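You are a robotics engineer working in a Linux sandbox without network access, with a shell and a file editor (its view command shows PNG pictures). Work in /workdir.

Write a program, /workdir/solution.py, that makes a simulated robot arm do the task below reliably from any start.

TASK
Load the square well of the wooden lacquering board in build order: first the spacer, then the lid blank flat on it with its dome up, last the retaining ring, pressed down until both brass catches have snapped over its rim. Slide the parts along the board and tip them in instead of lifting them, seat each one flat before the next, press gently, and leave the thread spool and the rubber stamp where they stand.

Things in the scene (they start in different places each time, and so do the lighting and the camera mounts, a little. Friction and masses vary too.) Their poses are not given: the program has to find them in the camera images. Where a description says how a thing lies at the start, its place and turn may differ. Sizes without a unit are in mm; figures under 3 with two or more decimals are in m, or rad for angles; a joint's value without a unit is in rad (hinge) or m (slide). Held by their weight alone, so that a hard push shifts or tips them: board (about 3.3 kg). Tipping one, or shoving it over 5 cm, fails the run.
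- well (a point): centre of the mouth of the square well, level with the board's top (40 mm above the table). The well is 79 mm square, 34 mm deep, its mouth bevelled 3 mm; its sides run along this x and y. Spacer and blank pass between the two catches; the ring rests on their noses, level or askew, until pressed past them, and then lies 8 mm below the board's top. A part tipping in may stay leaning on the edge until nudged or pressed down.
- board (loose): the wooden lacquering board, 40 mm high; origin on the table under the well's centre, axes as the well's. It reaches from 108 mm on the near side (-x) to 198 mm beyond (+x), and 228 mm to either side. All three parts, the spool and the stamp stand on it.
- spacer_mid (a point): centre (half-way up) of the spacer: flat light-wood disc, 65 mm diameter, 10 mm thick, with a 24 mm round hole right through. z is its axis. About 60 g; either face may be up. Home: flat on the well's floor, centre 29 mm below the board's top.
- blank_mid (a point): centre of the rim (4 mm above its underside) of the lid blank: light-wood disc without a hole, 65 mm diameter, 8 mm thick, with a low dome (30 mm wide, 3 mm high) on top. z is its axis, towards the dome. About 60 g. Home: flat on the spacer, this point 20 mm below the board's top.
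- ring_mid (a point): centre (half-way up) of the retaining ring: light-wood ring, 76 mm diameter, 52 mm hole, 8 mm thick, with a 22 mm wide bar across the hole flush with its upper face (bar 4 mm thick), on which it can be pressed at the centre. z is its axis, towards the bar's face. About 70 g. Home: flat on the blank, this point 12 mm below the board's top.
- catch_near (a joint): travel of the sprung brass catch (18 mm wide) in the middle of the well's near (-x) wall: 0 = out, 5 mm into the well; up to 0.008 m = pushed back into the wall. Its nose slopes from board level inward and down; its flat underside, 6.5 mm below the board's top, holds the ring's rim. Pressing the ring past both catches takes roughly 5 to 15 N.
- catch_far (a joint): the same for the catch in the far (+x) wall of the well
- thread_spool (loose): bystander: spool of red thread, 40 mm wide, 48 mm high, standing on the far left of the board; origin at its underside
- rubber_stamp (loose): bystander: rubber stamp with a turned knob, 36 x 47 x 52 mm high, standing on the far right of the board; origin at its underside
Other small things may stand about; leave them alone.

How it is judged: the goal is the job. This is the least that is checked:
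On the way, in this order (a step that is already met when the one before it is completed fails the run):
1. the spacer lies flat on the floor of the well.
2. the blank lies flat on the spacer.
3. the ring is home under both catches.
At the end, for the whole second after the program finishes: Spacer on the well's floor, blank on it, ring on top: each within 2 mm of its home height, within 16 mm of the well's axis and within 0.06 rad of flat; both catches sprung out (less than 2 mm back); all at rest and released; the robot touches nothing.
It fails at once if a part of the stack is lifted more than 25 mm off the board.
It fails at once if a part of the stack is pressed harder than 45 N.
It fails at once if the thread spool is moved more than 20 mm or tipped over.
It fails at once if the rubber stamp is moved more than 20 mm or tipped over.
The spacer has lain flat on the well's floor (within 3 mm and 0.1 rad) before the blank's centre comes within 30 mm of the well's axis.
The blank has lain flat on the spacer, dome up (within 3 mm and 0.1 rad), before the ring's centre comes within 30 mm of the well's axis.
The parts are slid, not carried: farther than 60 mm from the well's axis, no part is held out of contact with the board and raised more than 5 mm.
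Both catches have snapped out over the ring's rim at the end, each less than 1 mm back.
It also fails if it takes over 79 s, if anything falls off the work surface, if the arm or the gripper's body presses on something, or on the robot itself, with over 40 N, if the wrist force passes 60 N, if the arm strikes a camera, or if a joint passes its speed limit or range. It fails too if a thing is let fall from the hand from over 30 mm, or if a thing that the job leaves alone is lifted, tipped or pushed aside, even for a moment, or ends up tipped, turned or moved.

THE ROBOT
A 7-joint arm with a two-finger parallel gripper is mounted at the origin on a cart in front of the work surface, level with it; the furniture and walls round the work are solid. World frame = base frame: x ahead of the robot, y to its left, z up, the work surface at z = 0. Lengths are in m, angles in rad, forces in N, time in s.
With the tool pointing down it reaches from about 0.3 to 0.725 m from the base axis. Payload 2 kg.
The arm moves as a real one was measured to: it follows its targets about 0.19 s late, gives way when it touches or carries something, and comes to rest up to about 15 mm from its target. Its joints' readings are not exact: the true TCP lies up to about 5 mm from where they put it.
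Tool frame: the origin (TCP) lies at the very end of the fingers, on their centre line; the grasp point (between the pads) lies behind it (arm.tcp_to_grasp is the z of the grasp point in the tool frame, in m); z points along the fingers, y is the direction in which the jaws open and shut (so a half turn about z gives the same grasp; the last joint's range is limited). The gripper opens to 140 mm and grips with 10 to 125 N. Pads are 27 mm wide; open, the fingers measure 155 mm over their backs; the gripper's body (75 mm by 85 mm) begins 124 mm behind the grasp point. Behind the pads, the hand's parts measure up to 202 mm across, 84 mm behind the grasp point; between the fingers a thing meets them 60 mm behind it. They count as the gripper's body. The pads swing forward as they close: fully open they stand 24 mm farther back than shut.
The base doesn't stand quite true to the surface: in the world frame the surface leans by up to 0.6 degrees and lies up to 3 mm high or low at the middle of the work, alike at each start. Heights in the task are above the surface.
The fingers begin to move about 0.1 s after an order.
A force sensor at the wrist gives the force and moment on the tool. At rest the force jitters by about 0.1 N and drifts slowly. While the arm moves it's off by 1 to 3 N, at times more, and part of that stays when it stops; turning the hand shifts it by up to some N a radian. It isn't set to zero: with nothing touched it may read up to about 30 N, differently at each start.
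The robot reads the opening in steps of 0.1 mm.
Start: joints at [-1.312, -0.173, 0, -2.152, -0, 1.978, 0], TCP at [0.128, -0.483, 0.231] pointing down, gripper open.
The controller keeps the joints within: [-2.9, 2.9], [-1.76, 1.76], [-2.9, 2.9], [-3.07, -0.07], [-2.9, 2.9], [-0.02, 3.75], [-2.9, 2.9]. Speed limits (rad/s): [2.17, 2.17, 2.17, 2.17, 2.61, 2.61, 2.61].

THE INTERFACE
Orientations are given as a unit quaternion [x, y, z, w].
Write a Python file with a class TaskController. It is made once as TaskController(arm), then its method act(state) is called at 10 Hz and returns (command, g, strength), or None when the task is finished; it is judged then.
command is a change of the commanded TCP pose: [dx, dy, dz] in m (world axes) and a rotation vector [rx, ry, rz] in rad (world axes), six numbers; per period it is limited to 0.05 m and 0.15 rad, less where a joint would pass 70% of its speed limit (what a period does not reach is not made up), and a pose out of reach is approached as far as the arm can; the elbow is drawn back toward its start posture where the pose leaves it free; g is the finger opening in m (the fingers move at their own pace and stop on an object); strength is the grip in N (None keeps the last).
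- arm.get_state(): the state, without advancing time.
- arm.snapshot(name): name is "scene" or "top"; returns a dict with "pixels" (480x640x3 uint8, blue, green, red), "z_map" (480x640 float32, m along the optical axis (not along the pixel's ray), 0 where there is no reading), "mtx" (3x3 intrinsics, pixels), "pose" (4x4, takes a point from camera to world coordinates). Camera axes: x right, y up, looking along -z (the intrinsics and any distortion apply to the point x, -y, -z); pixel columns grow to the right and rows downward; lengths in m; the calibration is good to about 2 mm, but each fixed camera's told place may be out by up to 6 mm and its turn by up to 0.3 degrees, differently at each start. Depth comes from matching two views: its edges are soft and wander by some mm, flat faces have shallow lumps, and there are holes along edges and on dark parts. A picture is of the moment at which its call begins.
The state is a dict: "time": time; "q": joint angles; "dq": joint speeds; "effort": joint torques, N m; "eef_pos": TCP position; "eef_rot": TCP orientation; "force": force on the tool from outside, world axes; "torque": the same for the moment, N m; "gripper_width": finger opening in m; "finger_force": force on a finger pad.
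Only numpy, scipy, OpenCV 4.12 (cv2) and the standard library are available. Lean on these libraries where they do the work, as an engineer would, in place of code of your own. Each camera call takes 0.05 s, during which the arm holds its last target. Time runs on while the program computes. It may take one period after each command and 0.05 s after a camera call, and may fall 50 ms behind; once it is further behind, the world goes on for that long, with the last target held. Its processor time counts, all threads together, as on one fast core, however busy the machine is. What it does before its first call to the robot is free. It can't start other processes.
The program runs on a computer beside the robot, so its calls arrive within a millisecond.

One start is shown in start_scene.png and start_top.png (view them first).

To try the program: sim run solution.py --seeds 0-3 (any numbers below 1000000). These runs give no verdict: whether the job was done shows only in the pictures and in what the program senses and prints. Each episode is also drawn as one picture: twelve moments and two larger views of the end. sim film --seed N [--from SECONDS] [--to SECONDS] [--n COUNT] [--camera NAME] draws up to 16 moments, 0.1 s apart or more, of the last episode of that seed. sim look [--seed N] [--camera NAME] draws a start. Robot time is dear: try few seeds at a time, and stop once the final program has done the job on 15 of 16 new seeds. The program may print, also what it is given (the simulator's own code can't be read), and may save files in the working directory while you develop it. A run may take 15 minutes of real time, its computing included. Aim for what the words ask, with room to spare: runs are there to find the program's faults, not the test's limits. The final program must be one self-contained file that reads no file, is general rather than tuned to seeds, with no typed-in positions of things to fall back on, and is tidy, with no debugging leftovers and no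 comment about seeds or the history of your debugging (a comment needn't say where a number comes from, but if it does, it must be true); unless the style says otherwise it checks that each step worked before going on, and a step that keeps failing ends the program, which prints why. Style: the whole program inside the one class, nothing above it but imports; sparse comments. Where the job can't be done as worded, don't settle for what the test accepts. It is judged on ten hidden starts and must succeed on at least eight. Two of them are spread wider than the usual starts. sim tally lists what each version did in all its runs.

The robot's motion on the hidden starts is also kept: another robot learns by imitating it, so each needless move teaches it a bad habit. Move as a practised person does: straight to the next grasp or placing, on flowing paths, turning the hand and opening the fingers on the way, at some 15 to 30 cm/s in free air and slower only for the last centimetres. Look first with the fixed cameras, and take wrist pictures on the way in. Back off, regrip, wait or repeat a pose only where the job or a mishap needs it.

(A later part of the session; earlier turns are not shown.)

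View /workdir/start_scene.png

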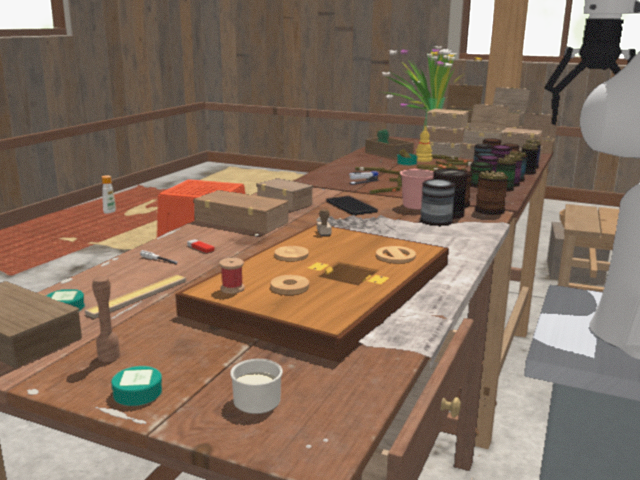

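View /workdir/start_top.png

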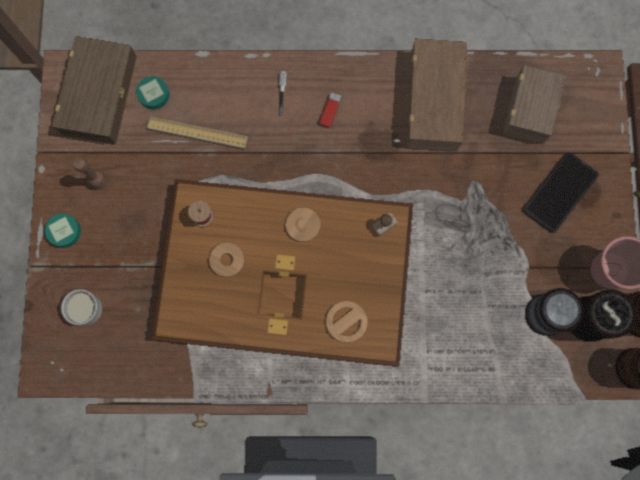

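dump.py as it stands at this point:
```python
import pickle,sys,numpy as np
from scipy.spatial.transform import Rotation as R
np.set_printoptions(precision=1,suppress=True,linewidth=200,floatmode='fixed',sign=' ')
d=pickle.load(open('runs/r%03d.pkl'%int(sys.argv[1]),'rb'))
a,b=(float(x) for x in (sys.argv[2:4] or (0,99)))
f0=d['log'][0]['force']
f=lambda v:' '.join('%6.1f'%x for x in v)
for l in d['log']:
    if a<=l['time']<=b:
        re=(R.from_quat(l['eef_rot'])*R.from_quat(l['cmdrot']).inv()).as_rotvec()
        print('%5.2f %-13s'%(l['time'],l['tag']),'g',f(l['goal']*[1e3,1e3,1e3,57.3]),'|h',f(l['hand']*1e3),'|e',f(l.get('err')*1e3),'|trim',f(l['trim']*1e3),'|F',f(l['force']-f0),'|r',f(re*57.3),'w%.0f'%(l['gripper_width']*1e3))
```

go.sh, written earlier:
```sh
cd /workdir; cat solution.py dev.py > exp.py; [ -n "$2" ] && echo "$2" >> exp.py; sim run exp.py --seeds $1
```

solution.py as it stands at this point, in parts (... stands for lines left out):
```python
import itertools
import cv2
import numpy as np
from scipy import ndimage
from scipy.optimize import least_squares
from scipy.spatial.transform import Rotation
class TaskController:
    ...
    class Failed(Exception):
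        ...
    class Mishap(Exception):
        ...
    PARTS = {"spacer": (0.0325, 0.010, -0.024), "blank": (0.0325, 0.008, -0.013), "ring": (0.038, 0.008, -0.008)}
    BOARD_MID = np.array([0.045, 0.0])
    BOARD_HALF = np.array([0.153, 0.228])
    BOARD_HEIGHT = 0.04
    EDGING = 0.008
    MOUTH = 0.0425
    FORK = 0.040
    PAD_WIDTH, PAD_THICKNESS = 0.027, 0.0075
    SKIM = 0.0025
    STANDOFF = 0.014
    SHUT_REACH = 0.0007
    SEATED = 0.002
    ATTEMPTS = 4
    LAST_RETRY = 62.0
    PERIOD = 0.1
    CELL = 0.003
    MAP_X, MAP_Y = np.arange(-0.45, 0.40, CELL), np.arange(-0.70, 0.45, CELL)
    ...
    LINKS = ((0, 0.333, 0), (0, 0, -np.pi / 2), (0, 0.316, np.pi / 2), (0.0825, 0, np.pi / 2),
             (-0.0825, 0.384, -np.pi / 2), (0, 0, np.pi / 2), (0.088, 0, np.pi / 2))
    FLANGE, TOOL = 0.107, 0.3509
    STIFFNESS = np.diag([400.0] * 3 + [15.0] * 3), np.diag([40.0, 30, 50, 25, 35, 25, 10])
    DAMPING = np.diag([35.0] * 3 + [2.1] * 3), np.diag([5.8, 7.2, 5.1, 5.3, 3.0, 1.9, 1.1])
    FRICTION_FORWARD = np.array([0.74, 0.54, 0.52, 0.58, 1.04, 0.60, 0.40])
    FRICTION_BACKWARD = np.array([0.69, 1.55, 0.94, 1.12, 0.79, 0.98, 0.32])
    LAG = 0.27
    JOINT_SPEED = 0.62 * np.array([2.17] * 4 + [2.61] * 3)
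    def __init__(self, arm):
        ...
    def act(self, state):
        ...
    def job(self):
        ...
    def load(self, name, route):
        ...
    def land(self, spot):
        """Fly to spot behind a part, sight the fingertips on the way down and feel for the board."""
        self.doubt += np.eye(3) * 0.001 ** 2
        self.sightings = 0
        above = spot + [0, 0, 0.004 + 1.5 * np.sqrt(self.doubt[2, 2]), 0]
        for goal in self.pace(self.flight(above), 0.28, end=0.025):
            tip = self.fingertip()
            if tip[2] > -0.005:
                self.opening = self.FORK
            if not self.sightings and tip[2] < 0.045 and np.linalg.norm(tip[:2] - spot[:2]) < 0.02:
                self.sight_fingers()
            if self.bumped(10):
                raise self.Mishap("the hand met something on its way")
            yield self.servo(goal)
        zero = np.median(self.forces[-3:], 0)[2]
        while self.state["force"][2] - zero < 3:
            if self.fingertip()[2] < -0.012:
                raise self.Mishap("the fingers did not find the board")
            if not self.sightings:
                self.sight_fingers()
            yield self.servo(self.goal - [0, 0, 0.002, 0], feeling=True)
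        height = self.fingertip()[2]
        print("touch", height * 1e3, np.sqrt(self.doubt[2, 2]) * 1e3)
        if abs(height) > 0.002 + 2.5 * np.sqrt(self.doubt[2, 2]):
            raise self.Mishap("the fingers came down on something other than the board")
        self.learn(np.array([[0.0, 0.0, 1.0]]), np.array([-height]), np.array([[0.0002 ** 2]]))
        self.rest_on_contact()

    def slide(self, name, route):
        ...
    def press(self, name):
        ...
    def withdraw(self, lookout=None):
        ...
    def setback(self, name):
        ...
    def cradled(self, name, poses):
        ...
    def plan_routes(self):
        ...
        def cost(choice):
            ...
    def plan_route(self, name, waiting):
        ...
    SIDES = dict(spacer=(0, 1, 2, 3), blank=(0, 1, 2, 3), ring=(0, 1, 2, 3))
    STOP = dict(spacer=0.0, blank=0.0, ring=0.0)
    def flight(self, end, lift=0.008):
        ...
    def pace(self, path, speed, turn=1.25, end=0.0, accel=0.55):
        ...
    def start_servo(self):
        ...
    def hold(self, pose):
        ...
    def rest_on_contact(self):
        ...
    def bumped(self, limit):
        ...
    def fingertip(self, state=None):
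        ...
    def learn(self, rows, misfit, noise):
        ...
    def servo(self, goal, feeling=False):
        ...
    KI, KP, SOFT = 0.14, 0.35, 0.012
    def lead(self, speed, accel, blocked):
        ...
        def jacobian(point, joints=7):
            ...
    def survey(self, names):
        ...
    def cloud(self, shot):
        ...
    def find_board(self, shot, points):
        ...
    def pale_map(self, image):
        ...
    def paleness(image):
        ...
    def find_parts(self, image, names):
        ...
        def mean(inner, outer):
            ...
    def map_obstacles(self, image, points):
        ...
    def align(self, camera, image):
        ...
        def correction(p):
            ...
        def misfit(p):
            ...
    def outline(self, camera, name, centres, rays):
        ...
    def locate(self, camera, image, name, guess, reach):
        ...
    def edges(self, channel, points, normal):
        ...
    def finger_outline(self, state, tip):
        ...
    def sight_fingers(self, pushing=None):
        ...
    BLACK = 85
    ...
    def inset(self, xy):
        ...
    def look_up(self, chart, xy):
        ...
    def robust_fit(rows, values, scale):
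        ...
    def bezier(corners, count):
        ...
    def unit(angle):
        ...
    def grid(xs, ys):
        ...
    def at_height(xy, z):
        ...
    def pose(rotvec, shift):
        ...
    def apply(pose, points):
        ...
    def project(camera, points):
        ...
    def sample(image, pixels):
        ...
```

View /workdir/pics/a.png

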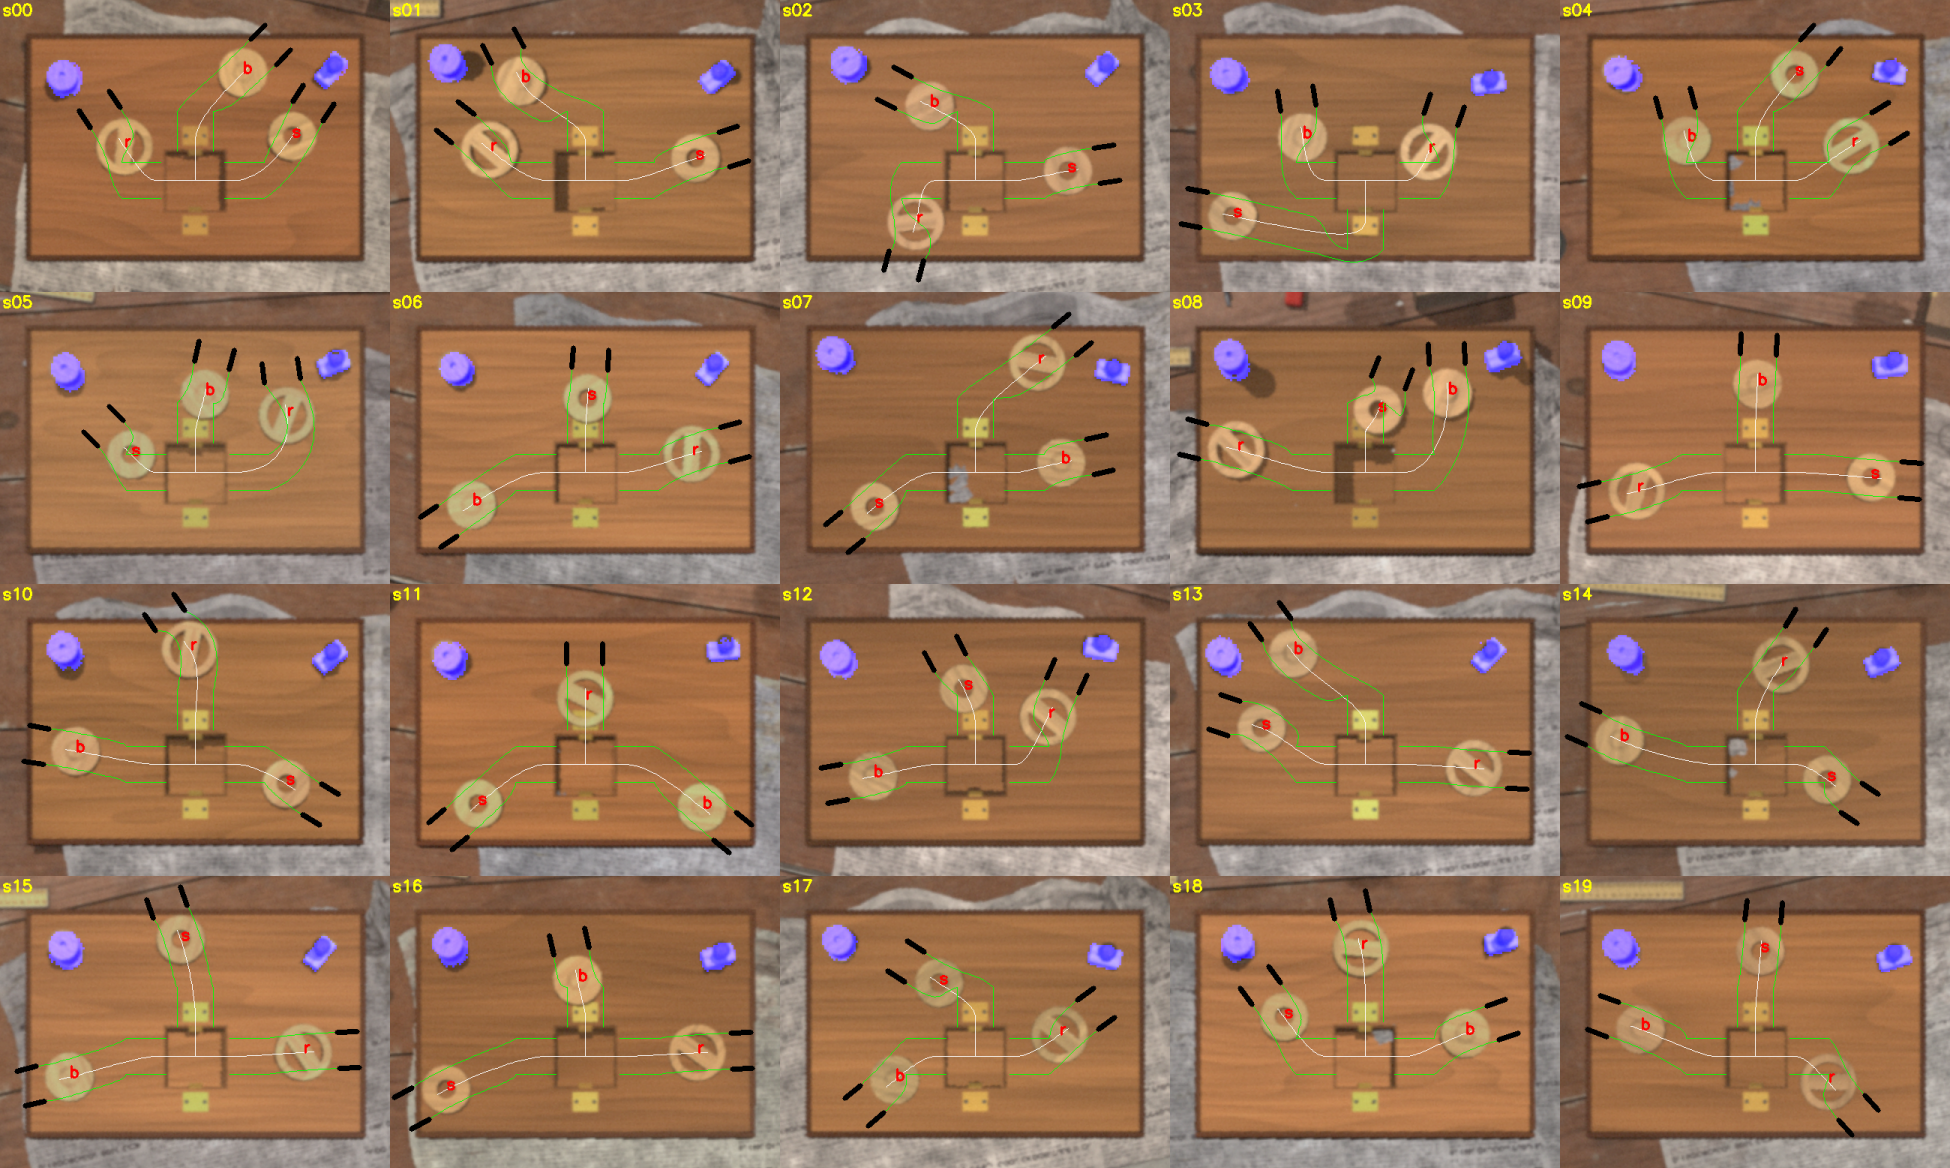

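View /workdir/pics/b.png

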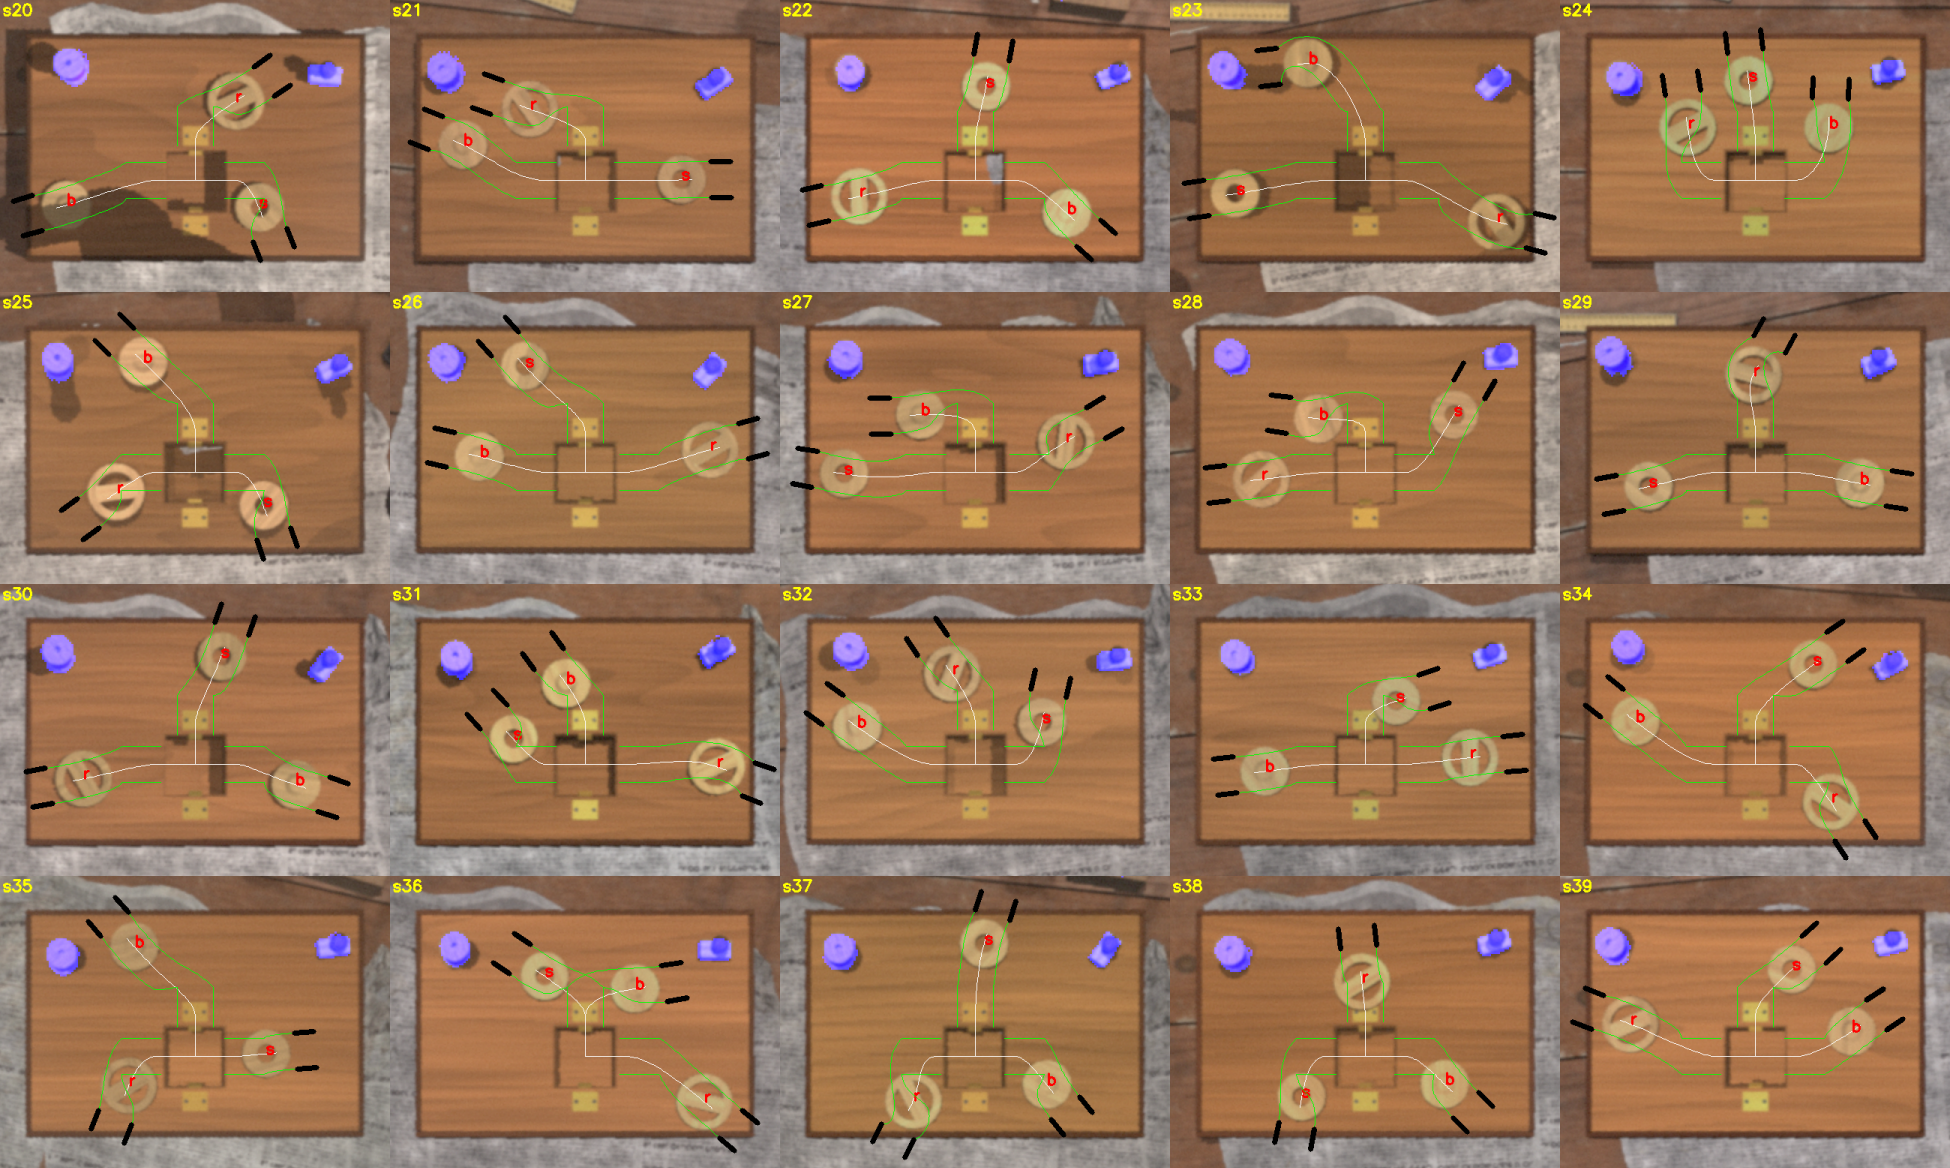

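```bash
cd /workdir; sed -i 's/tip\[2\] < 0.045 and np.linalg.norm(tip\[:2\] - spot\[:2\]) < 0.02/tip[2] < 0.065 and np.linalg.norm(tip[:2] - spot[:2]) < 0.04/' solution.py; sed -i "s/self.info and (self.info if not r else .*/self.info and (self.info if not r else (self.info['shift'].round(1), round(self.info['good'],2), self.info['n'], int(self.info['down']), int(self.info['inner']))))/" dev.py;  bash go.sh 8,9,11,23; sim tally | tail -2
```

```text
seed 8: ran (23.86 s, 0.21 s of it while the program computed)
  peaks (forces smoothed over 0.04 s; joint_speed as a share of its limit): {'wrist_N': 17.76, 'joint_speed': 0.5}
  printed:
    spacer [-53. 143.] heading [-50. -90.] {'cost': 0.124, 'room': 0.031, 'footing': 0.038, 'reach': 0.534}
    blank [ -58. -156.] heading [51. 90.] {'cost': 0.137, 'room': 0.032, 'footing': 0.024, 'reach': 0.528}
    ring [87.  0.] heading [-180. -180.] {'cost': 0.035, 'room': 0.123, 'footing': 0.065, 'reach': 0.67}
      sight 4.0 True [-3.2 -3.   3. ] (array([ 2.8, -2.4]), np.float64(1.0), 56, 21, 60)
    touch 1.4317593487335571 1.9997630777281323
      sight 5.1 True [-2.9 -4.3  1.6] (array([-0.1,  1. ]), np.float64(0.87), 53, 19, 53)
    spacer proud 0.6609863999562926 4.06448997282898
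      sight 9.7 True [-2.5 -4.   1.1] (array([-0.3,  0.3]), np.float64(1.0), 43, 17, 53)
    touch 0.5348775521585654 0.5968188681120151
      sight 10.7 True [-2.2 -4.2  0.6] (array([-0.3,  0.3]), np.float64(0.76), 21, 4, 57)
    blank proud -0.24803114469537818 4.10216978694814
      sight 15.4 True [-2.4 -4.3  0.7] (array([ 0.2, -0. ]), np.float64(1.0), 48, 20, 56)
    touch 0.1760885967760959 0.5963829702386612
      sight 16.5 True [-2.5 -4.   0.5] (array([-0. ,  0.4]), np.float64(0.88), 26, 12, 54)
    ring proud -0.7877618700365521 16.149659375794016
    Spacer, blank and ring are seated.
    saved 6
seed 9: ran (23.03 s, 0.18 s of it while the program computed)
  peaks (forces smoothed over 0.04 s; joint_speed as a share of its limit): {'wrist_N': 17.5, 'joint_speed': 0.48}
  printed:
    spacer [ -26. -121.] heading [59. 90.] {'cost': 0.088, 'room': 0.094, 'footing': 0.059, 'reach': 0.483}
    blank [ 17. 160.] heading [-99. -90.] {'cost': 0.113, 'room': 0.07, 'footing': 0.034, 'reach': 0.568}
    ring [153.   7.] heading [-146. -180.] {'cost': 0.121, 'room': 0.085, 'footing': 0.022, 'reach': 0.688}
      sight 2.4 True [4.2 0.9 0.6] (array([-2.2, -0.4]), np.float64(0.98), 40, 16, 23)
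    touch 0.014480119595279084 1.5472510877299717
      sight 3.5 True [3.8 3.4 0.6] (array([-0.5,  0.9]), np.float64(1.0), 20, 8, 24)
    spacer proud -0.03294586813931688 3.624756236981489
      sight 7.9 True [2.8 0.7 1.8] (array([ 1.5, -1.4]), np.float64(1.0), 54, 22, 30)
    touch 1.3039847233704067 0.6584088096734437
      sight 8.8 True [ 4.  -1.2  0.6] (array([-0.3, -0.1]), np.float64(1.0), 56, 24, 28)
    blank proud 0.03445595222151265 5.412652564275589
      sight 13.8 True [ 4.1 -1.1  0.4] (array([-0.1,  0.2]), np.float64(0.94), 34, 16, 25)
    touch -0.4096128061755133 0.5802393976926966
      sight 14.9 True [ 3.9 -0.2  0.7] (array([-0.3,  0.3]), np.float64(0.71), 28, 7, 28)
    ring proud -0.13289848620691003 15.899740817406242
    Spacer, blank and ring are seated.
    saved 5
seed 11: ran (29.71 s, 0.26 s of it while the program computed)
  peaks (forces smoothed over 0.04 s; joint_speed as a share of its limit): {'wrist_N': 16.41, 'joint_speed': 0.51}
  printed:
    spacer [ 82. -17.] heading [160. 180.] {'cost': 0.084, 'room': 0.014, 'footing': 0.088, 'reach': 0.688}
    blank [ 105. -110.] heading [-179. -270.] {'cost': 0.173, 'room': 0.015, 'footing': 0.054, 'reach': 0.715}
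    ring [ 30. 171.] heading [-104.  -90.] {'cost': 0.13, 'room': 0.049, 'footing': 0.018, 'reach': 0.665}
      sight 3.1 True [-8.2 -6.4 -0.8] (array([4.9, 0.5]), np.float64(1.0), 34, 10, 28)
    touch 0.47340563441058364 1.577743175665383
      sight 4.1 True [-8.  -5.8 -1.3] (array([-0.6,  0.5]), np.float64(1.0), 21, 5, 25)
    spacer proud -0.37202628483402544 3.4007202391412
      sight 8.9 True [-7.2 -5.  -1.5] (array([-0.7,  0.1]), np.float64(1.0), 31, 15, 27)
    touch 0.10957431818679167 0.671695785512659
      sight 9.9 True [-7.8 -4.6 -1.6] (array([0.3, 0.4]), np.float64(1.0), 16, 7, 26)
    blank proud -0.7104633517319818 12.049826974692863
    bump [-2.71616968  0.50102758 12.12303609]
    The ring, attempt 1: the hand met something on its way.
    ring [ 30. 171.] heading [-104.  -90.] {'cost': 0.13, 'room': 0.049, 'footing': 0.018, 'reach': 0.665}
      sight 20.7 True [-9.  -7.5  0. ] (array([ 1.7, -1.3]), np.float64(0.92), 40, 20, 27)
    touch 1.3965772762376159 0.762937484438246
      sight 21.6 True [-7.5 -7.8 -1.3] (array([-1. ,  0.5]), np.float64(0.9), 40, 18, 24)
    ring proud -0.6710720047579293 15.027657730087617
    Spacer, blank and ring are seated.
    saved 7
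seed 23: stopped at 28.57 s: the program stopped with an error, or used up its computing time (28.57 s, 0.28 s of it while the program computed)
  peaks (forces smoothed over 0.04 s; joint_speed as a share of its limit): {'wrist_N': 9.91, 'joint_speed': 0.58}
  printed:
    Traceback (most recent call last):
      File "/workdir/exp.py", line 74, in job
        yield from self.load(name, routes[name])
      File "/workdir/exp.py", line 91, in load
        yield from self.press(name)
      File "/workdir/exp.py", line 155, in press
        raise self.Mishap("it stands proud of the well")
    program.TaskController.Mishap: it stands proud of the well
    
    During handling of the above exception, another exception occurred:
    
    Traceback (most recent call last):
      File "/workdir/exp.py", line 716, in act
        r = super().act(state)
      File "/workdir/exp.py", line 61, in act
        return next(self.steps, None)
      File "/workdir/exp.py", line 82, in job
        routes = self.plan_routes()
      File "/workdir/exp.py", line 194, in plan_routes
        routes = [self.plan_route(name, names[i + 1:]) for i, name in enumerate(names)]
                  ~~~~~~~~~~~~~~~^^^^^^^^^^^^^^^^^^^^^
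      File "/workdir/exp.py", line 739, in plan_route
        if self.SAVE: print(name, (self.loose[name]*1e3).round(), 'heading', np.degrees(r[[0, -1], 3]).round(), {k: round(float(v), 3) for k, v in self.info.items()})
                                                                                                                          ~~~~~^^^
    TypeError: only length-1 arrays can be converted to Python scalars
    spacer [-18. 172.] heading [-82. -90.] {'cost': 0.126, 'room': 0.092, 'footing': 0.02, 'reach': 0.617}
    blank [156.  76.] heading [ -84. -180.] {'cost': 0.184, 'room': 0.016, 'footing': 0.076, 'reach': 0.723}
    ring [ -55. -175.] heading [76. 90.] {'cost': 0.168, 'room': 0.087, 'footing': 0.014, 'reach': 0.51}
      sight 4.3 True [-1.9 -3.8  2.3] (array([ 2.7, -1.9]), np.float64(1.0), 59, 24, 46)
    touch 1.5075749662966362 1.931235949155351
      sight 5.3 True [-0.6 -5.4  0.8] (array([0.2, 0.7]), np.float64(1.0), 56, 24, 43)
    spacer proud 0.20124883127201065 3.2139632928633364
      sight 9.9 True [-0.4 -5.   0.5] (array([-0.3,  0.2]), np.float64(1.0), 48, 20, 47)
    touch 0.8671751773698606 0.5835423107597051
      sight 10.8 True [-0.3 -4.7 -0.3] (array([-0.3,  0.8]), np.float64(0.71), 48, 14, 45)
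    blank proud -0.9289685638367104 15.68991117785263
    bump [-5.1490488  -1.70210493 16.56172548]
    The ring, attempt 1: the hand met something on its way.
    ring [ -56. -176.] heading [76. 90.] {'cost': 0.17, 'room': 0.087, 'footing': 0.014, 'reach': 0.51}
      sight 21.0 True [-0.5 -4.  -1.9] (array([-0.2,  1. ]), np.float64(0.9), 41, 14, 45)
    touch -3.4258390606507767 0.6893521605899107
      sight 22.1 True [-1.4 -1.7  1.3] (array([-0.2, -1.1]), np.float64(1.0), 26, 8, 45)
    bump [-1.96672052 -7.00781142  4.15727285]
    The ring, attempt 2: it stands proud of the well.
seed 8 drawn, picture: /workdir/pics/film_49_8.png
seed 9 drawn, picture: /workdir/pics/film_49_9.png
seed 11 drawn, picture: /workdir/pics/film_49_11.png
seed 23 drawn, picture: /workdir/pics/film_49_23.png
4 run
version 7, exp.py: 4 runs, on seeds 8-9,11,23; peak wrist force 18 N, highest fall 5 mm, largest shift of a thing to be left alone 0 mm
The program as it stands hasn't run.
```

```bash
cd /workdir; python3 dump.py 7 11.5 14.5 | cut -c1-165; python3 - <<'E'
import pickle
for r in (5,6,7):
    L=pickle.load(open('runs/r%03d.pkl'%r,'rb'))['log'];p=None
    for l in L:
        if l['tag']!=p: print('%s %.1f yaw%d'%(l['tag'],l['time'],l['goal'][3]*57.3),end=' | ');p=l['tag']
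    print()
E
sim film --seed 23 --from 21.5 --to 26 --n 12
```

View /workdir/pics/film_49_23.png

```text
11.56 slide blank   g    7.5  -95.3    2.5  -79.6 |h   18.0 -100.8    2.2 |e    0.9    0.9    0.3 |trim   -1.0    0.1   -1.0 |F   -0.6   -0.6   -0.2 |r   -0.3    1.1
11.66 slide blank   g    3.8  -93.6    2.5  -84.6 |h   13.6  -99.1    2.1 |e    0.9    0.9    0.4 |trim   -0.8    0.3   -1.0 |F   -0.3   -0.9   -0.2 |r   -0.1    1.1
11.76 slide blank   g    0.6  -91.9    2.5  -89.2 |h    9.4  -97.4    2.1 |e    0.9    0.8    0.4 |trim   -0.7    0.4   -0.9 |F    1.3    0.0    0.6 |r    0.1    1.1
11.86 slide blank   g    0.0  -86.8    2.5  -90.0 |h    5.5  -95.5    2.0 |e    0.9    0.7    0.5 |trim   -0.6    0.5   -0.9 |F   -1.1    0.5    0.5 |r    0.4    1.0
11.96 slide blank   g    0.0  -80.7    2.5  -90.0 |h    1.9  -93.6    2.0 |e    0.9    0.5    0.5 |trim   -0.4    0.6   -0.8 |F   -1.4   -0.5    0.5 |r    0.5    0.5
12.06 slide blank   g    0.0  -74.6    2.5  -90.0 |h   -0.5  -89.9    2.1 |e    0.9   -0.5    0.4 |trim   -0.3    0.5   -0.7 |F   -1.7   -0.3    0.6 |r    0.6    0.2
12.16 slide blank   g    0.0  -68.6    2.5  -90.0 |h   -1.3  -84.5    2.0 |e    1.3   -0.4    0.5 |trim   -0.1    0.4   -0.7 |F   -1.5    0.6    1.2 |r    0.4    0.1
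12.26 slide blank   g    0.0  -62.6    2.5  -90.0 |h   -1.2  -78.5    2.0 |e    1.2   -0.4    0.5 |trim    0.0    0.4   -0.6 |F   -0.6   -0.2    0.3 |r    0.7    0.1
12.36 slide blank   g    0.0  -56.5    2.5  -90.0 |h   -1.1  -72.3    1.9 |e    1.1   -0.6    0.6 |trim    0.2    0.3   -0.5 |F   -1.4   -0.1    0.9 |r    0.8   -0.0
12.46 slide blank   g    0.0  -50.5    2.5  -90.0 |h   -1.1  -66.1    1.8 |e    1.1   -0.7    0.7 |trim    0.3    0.2   -0.4 |F   -1.1    0.5    0.4 |r    0.9   -0.1
12.56 slide blank   g    0.0  -44.5    2.5  -90.0 |h   -1.2  -60.3    1.8 |e    1.2   -0.4    0.7 |trim    0.5    0.2   -0.3 |F   -1.6   -0.3    0.5 |r    0.9   -0.2
12.66 slide blank   g    0.0  -39.1    2.5  -90.0 |h   -1.2  -54.8    1.7 |e    1.2    0.1    0.8 |trim    0.7    0.2   -0.2 |F   -1.3    0.2   -0.2 |r    0.8   -0.2
12.76 press blank   g    0.0  -30.5    2.4  -90.0 |h   -1.3  -48.8    1.8 |e    1.3    0.1    0.7 |trim    0.9    0.2   -0.1 |F   -1.1    0.2   -0.3 |r    0.8   -0.3
12.86 press blank   g    0.0  -20.0    2.1  -90.0 |h   -1.0  -42.8    2.1 |e    1.0   -0.1    0.4 |trim    1.0    0.2   -0.1 |F   -0.9    0.2    0.2 |r    0.9   -0.2
12.96 press blank   g    0.0   -9.4    1.1  -90.0 |h   -0.5  -35.7    2.6 |e    0.5   -0.8   -0.1 |trim    1.1    0.1   -0.1 |F   -0.8   -0.3    0.4 |r    1.0    0.1
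13.06 press blank   g    0.0   -1.5   -1.9  -90.0 |h    0.2  -26.7    3.0 |e   -0.2   -0.7   -0.6 |trim    1.0   -0.0   -0.2 |F   -1.4   -0.2    0.5 |r    1.0    0.2
13.16 press blank   g    0.0    0.0   -6.3  -90.0 |h    0.7  -16.8    2.5 |e   -0.7    0.0   -0.6 |trim    0.9   -0.0   -0.3 |F   -1.1   -0.2    0.8 |r    0.9    0.3
13.26 press blank   g    0.0    0.0   -8.3  -90.0 |h    0.2   -7.9    0.4 |e   -0.2    0.8   -0.0 |trim    0.9    0.1   -0.3 |F   -1.1    0.4    1.2 |r    0.3    0.7
13.36 press blank   g    0.0    0.0  -10.3  -90.0 |h   -0.2   -2.0   -3.3 |e    0.2    0.9    0.0 |trim    0.9    0.2   -0.3 |F   -0.3    1.3   -0.0 |r    0.2    0.7
13.46 press blank   g    0.0    0.0  -12.3  -90.0 |h   -0.0   -0.0   -6.8 |e    0.0    0.0   -0.0 |trim    0.9    0.2   -0.3 |F   -0.7    0.6   -0.2 |r    0.1    0.7
13.56 press blank   g    0.0    0.0  -14.3  -90.0 |h    0.3    0.1   -9.1 |e   -0.3   -0.1    0.0 |trim    0.9    0.2   -0.3 |F   -1.0   -0.4    0.6 |r   -0.1    0.7
13.66 press blank   g    0.0    0.0  -16.3  -90.0 |h    0.4    0.1  -11.2 |e   -0.4   -0.1    0.0 |trim    0.8    0.2   -0.3 |F   -0.8   -0.4    0.2 |r   -0.0    0.7
13.76 withdraw ring g    0.1    0.3   -7.1  -90.0 |h    0.6    0.4  -13.0 |e   -0.4   -0.0    2.0 |trim    0.8    0.2    0.0 |F   -3.5    0.2   12.6 |r    0.1   -0.7
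13.86 withdraw ring g    0.1    0.3   -0.1  -90.0 |h    1.0    0.5  -12.9 |e   -0.8   -0.2    1.9 |trim    0.7    0.2    0.3 |F   -1.3    0.2    3.9 |r    0.4   -0.8
13.96 withdraw ring g    0.1    0.3   13.5  -90.0 |h    1.0    0.6  -11.7 |e   -0.9   -0.3    1.8 |trim    0.6    0.1    0.5 |F   -0.5    0.3   -1.1 |r    0.6   -0.5
14.06 withdraw ring g    0.1    0.3   28.2  -90.0 |h    0.4    0.9   -6.2 |e   -0.2   -0.6    1.2 |trim    0.5    0.0    0.7 |F   -1.5    0.5   -0.1 |r    0.7   -0.7
14.16 withdraw ring g    0.1    0.3   37.4  -90.0 |h    0.6    1.1    4.3 |e   -0.4   -0.8   -0.4 |trim    0.5   -0.1    0.6 |F   -1.5   -0.3   -1.3 |r    0.7   -1.1
14.26 withdraw ring g   -0.9   -1.3   42.3  -89.9 |h    0.8    1.0   18.6 |e   -0.6   -0.7   -0.7 |trim    0.4   -0.2    0.6 |F   -0.1    0.0   -0.1 |r    0.3   -1.0
14.36 withdraw ring g   -5.0   -7.8   46.3  -89.5 |h    0.3    1.0   31.3 |e   -0.2   -0.7   -0.3 |trim    0.3   -0.3    0.5 |F   -1.4    0.9    0.0 |r    0.1   -0.8
14.46 withdraw ring g  -12.2  -19.2   51.4  -88.9 |h   -0.8    0.3   39.3 |e    0.6   -0.4   -0.5 |trim    0.4   -0.3    0.4 |F   -0.7    0.9    0.4 |r    0.3   -0.6
land spacer 0.3 yaw-74 | slide spacer 3.3 yaw-121 | press spacer 5.4 yaw-90 | land blank 6.5 yaw-90 | slide blank 8.6 yaw-99 | press blank 10.8 yaw-90 | land ring 11.8 yaw-90 | slide ring 14.7 yaw34 | press ring 17.2 yaw0 | withdraw  19.0 yaw0 | 
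land spacer 0.3 yaw-83 | slide spacer 4.9 yaw-49 | press spacer 7.2 yaw-90 | land blank 8.3 yaw-90 | slide blank 10.5 yaw-129 | press blank 12.8 yaw-90 | land ring 13.9 yaw-90 | slide ring 16.3 yaw0 | press ring 17.9 yaw0 | withdraw  19.8 yaw0 | 
land spacer 0.3 yaw-61 | slide spacer 3.9 yaw-20 | press spacer 6.4 yaw0 | land blank 7.6 yaw0 | slide blank 9.7 yaw1 | press blank 12.8 yaw-90 | withdraw ring 13.8 yaw-90 | land ring 17.2 yaw-61 | slide ring 21.4 yaw-104 | press ring 23.8 yaw-90 | withdraw  25.7 yaw-90 | 
picture: /workdir/pics/part_2_23.png
```

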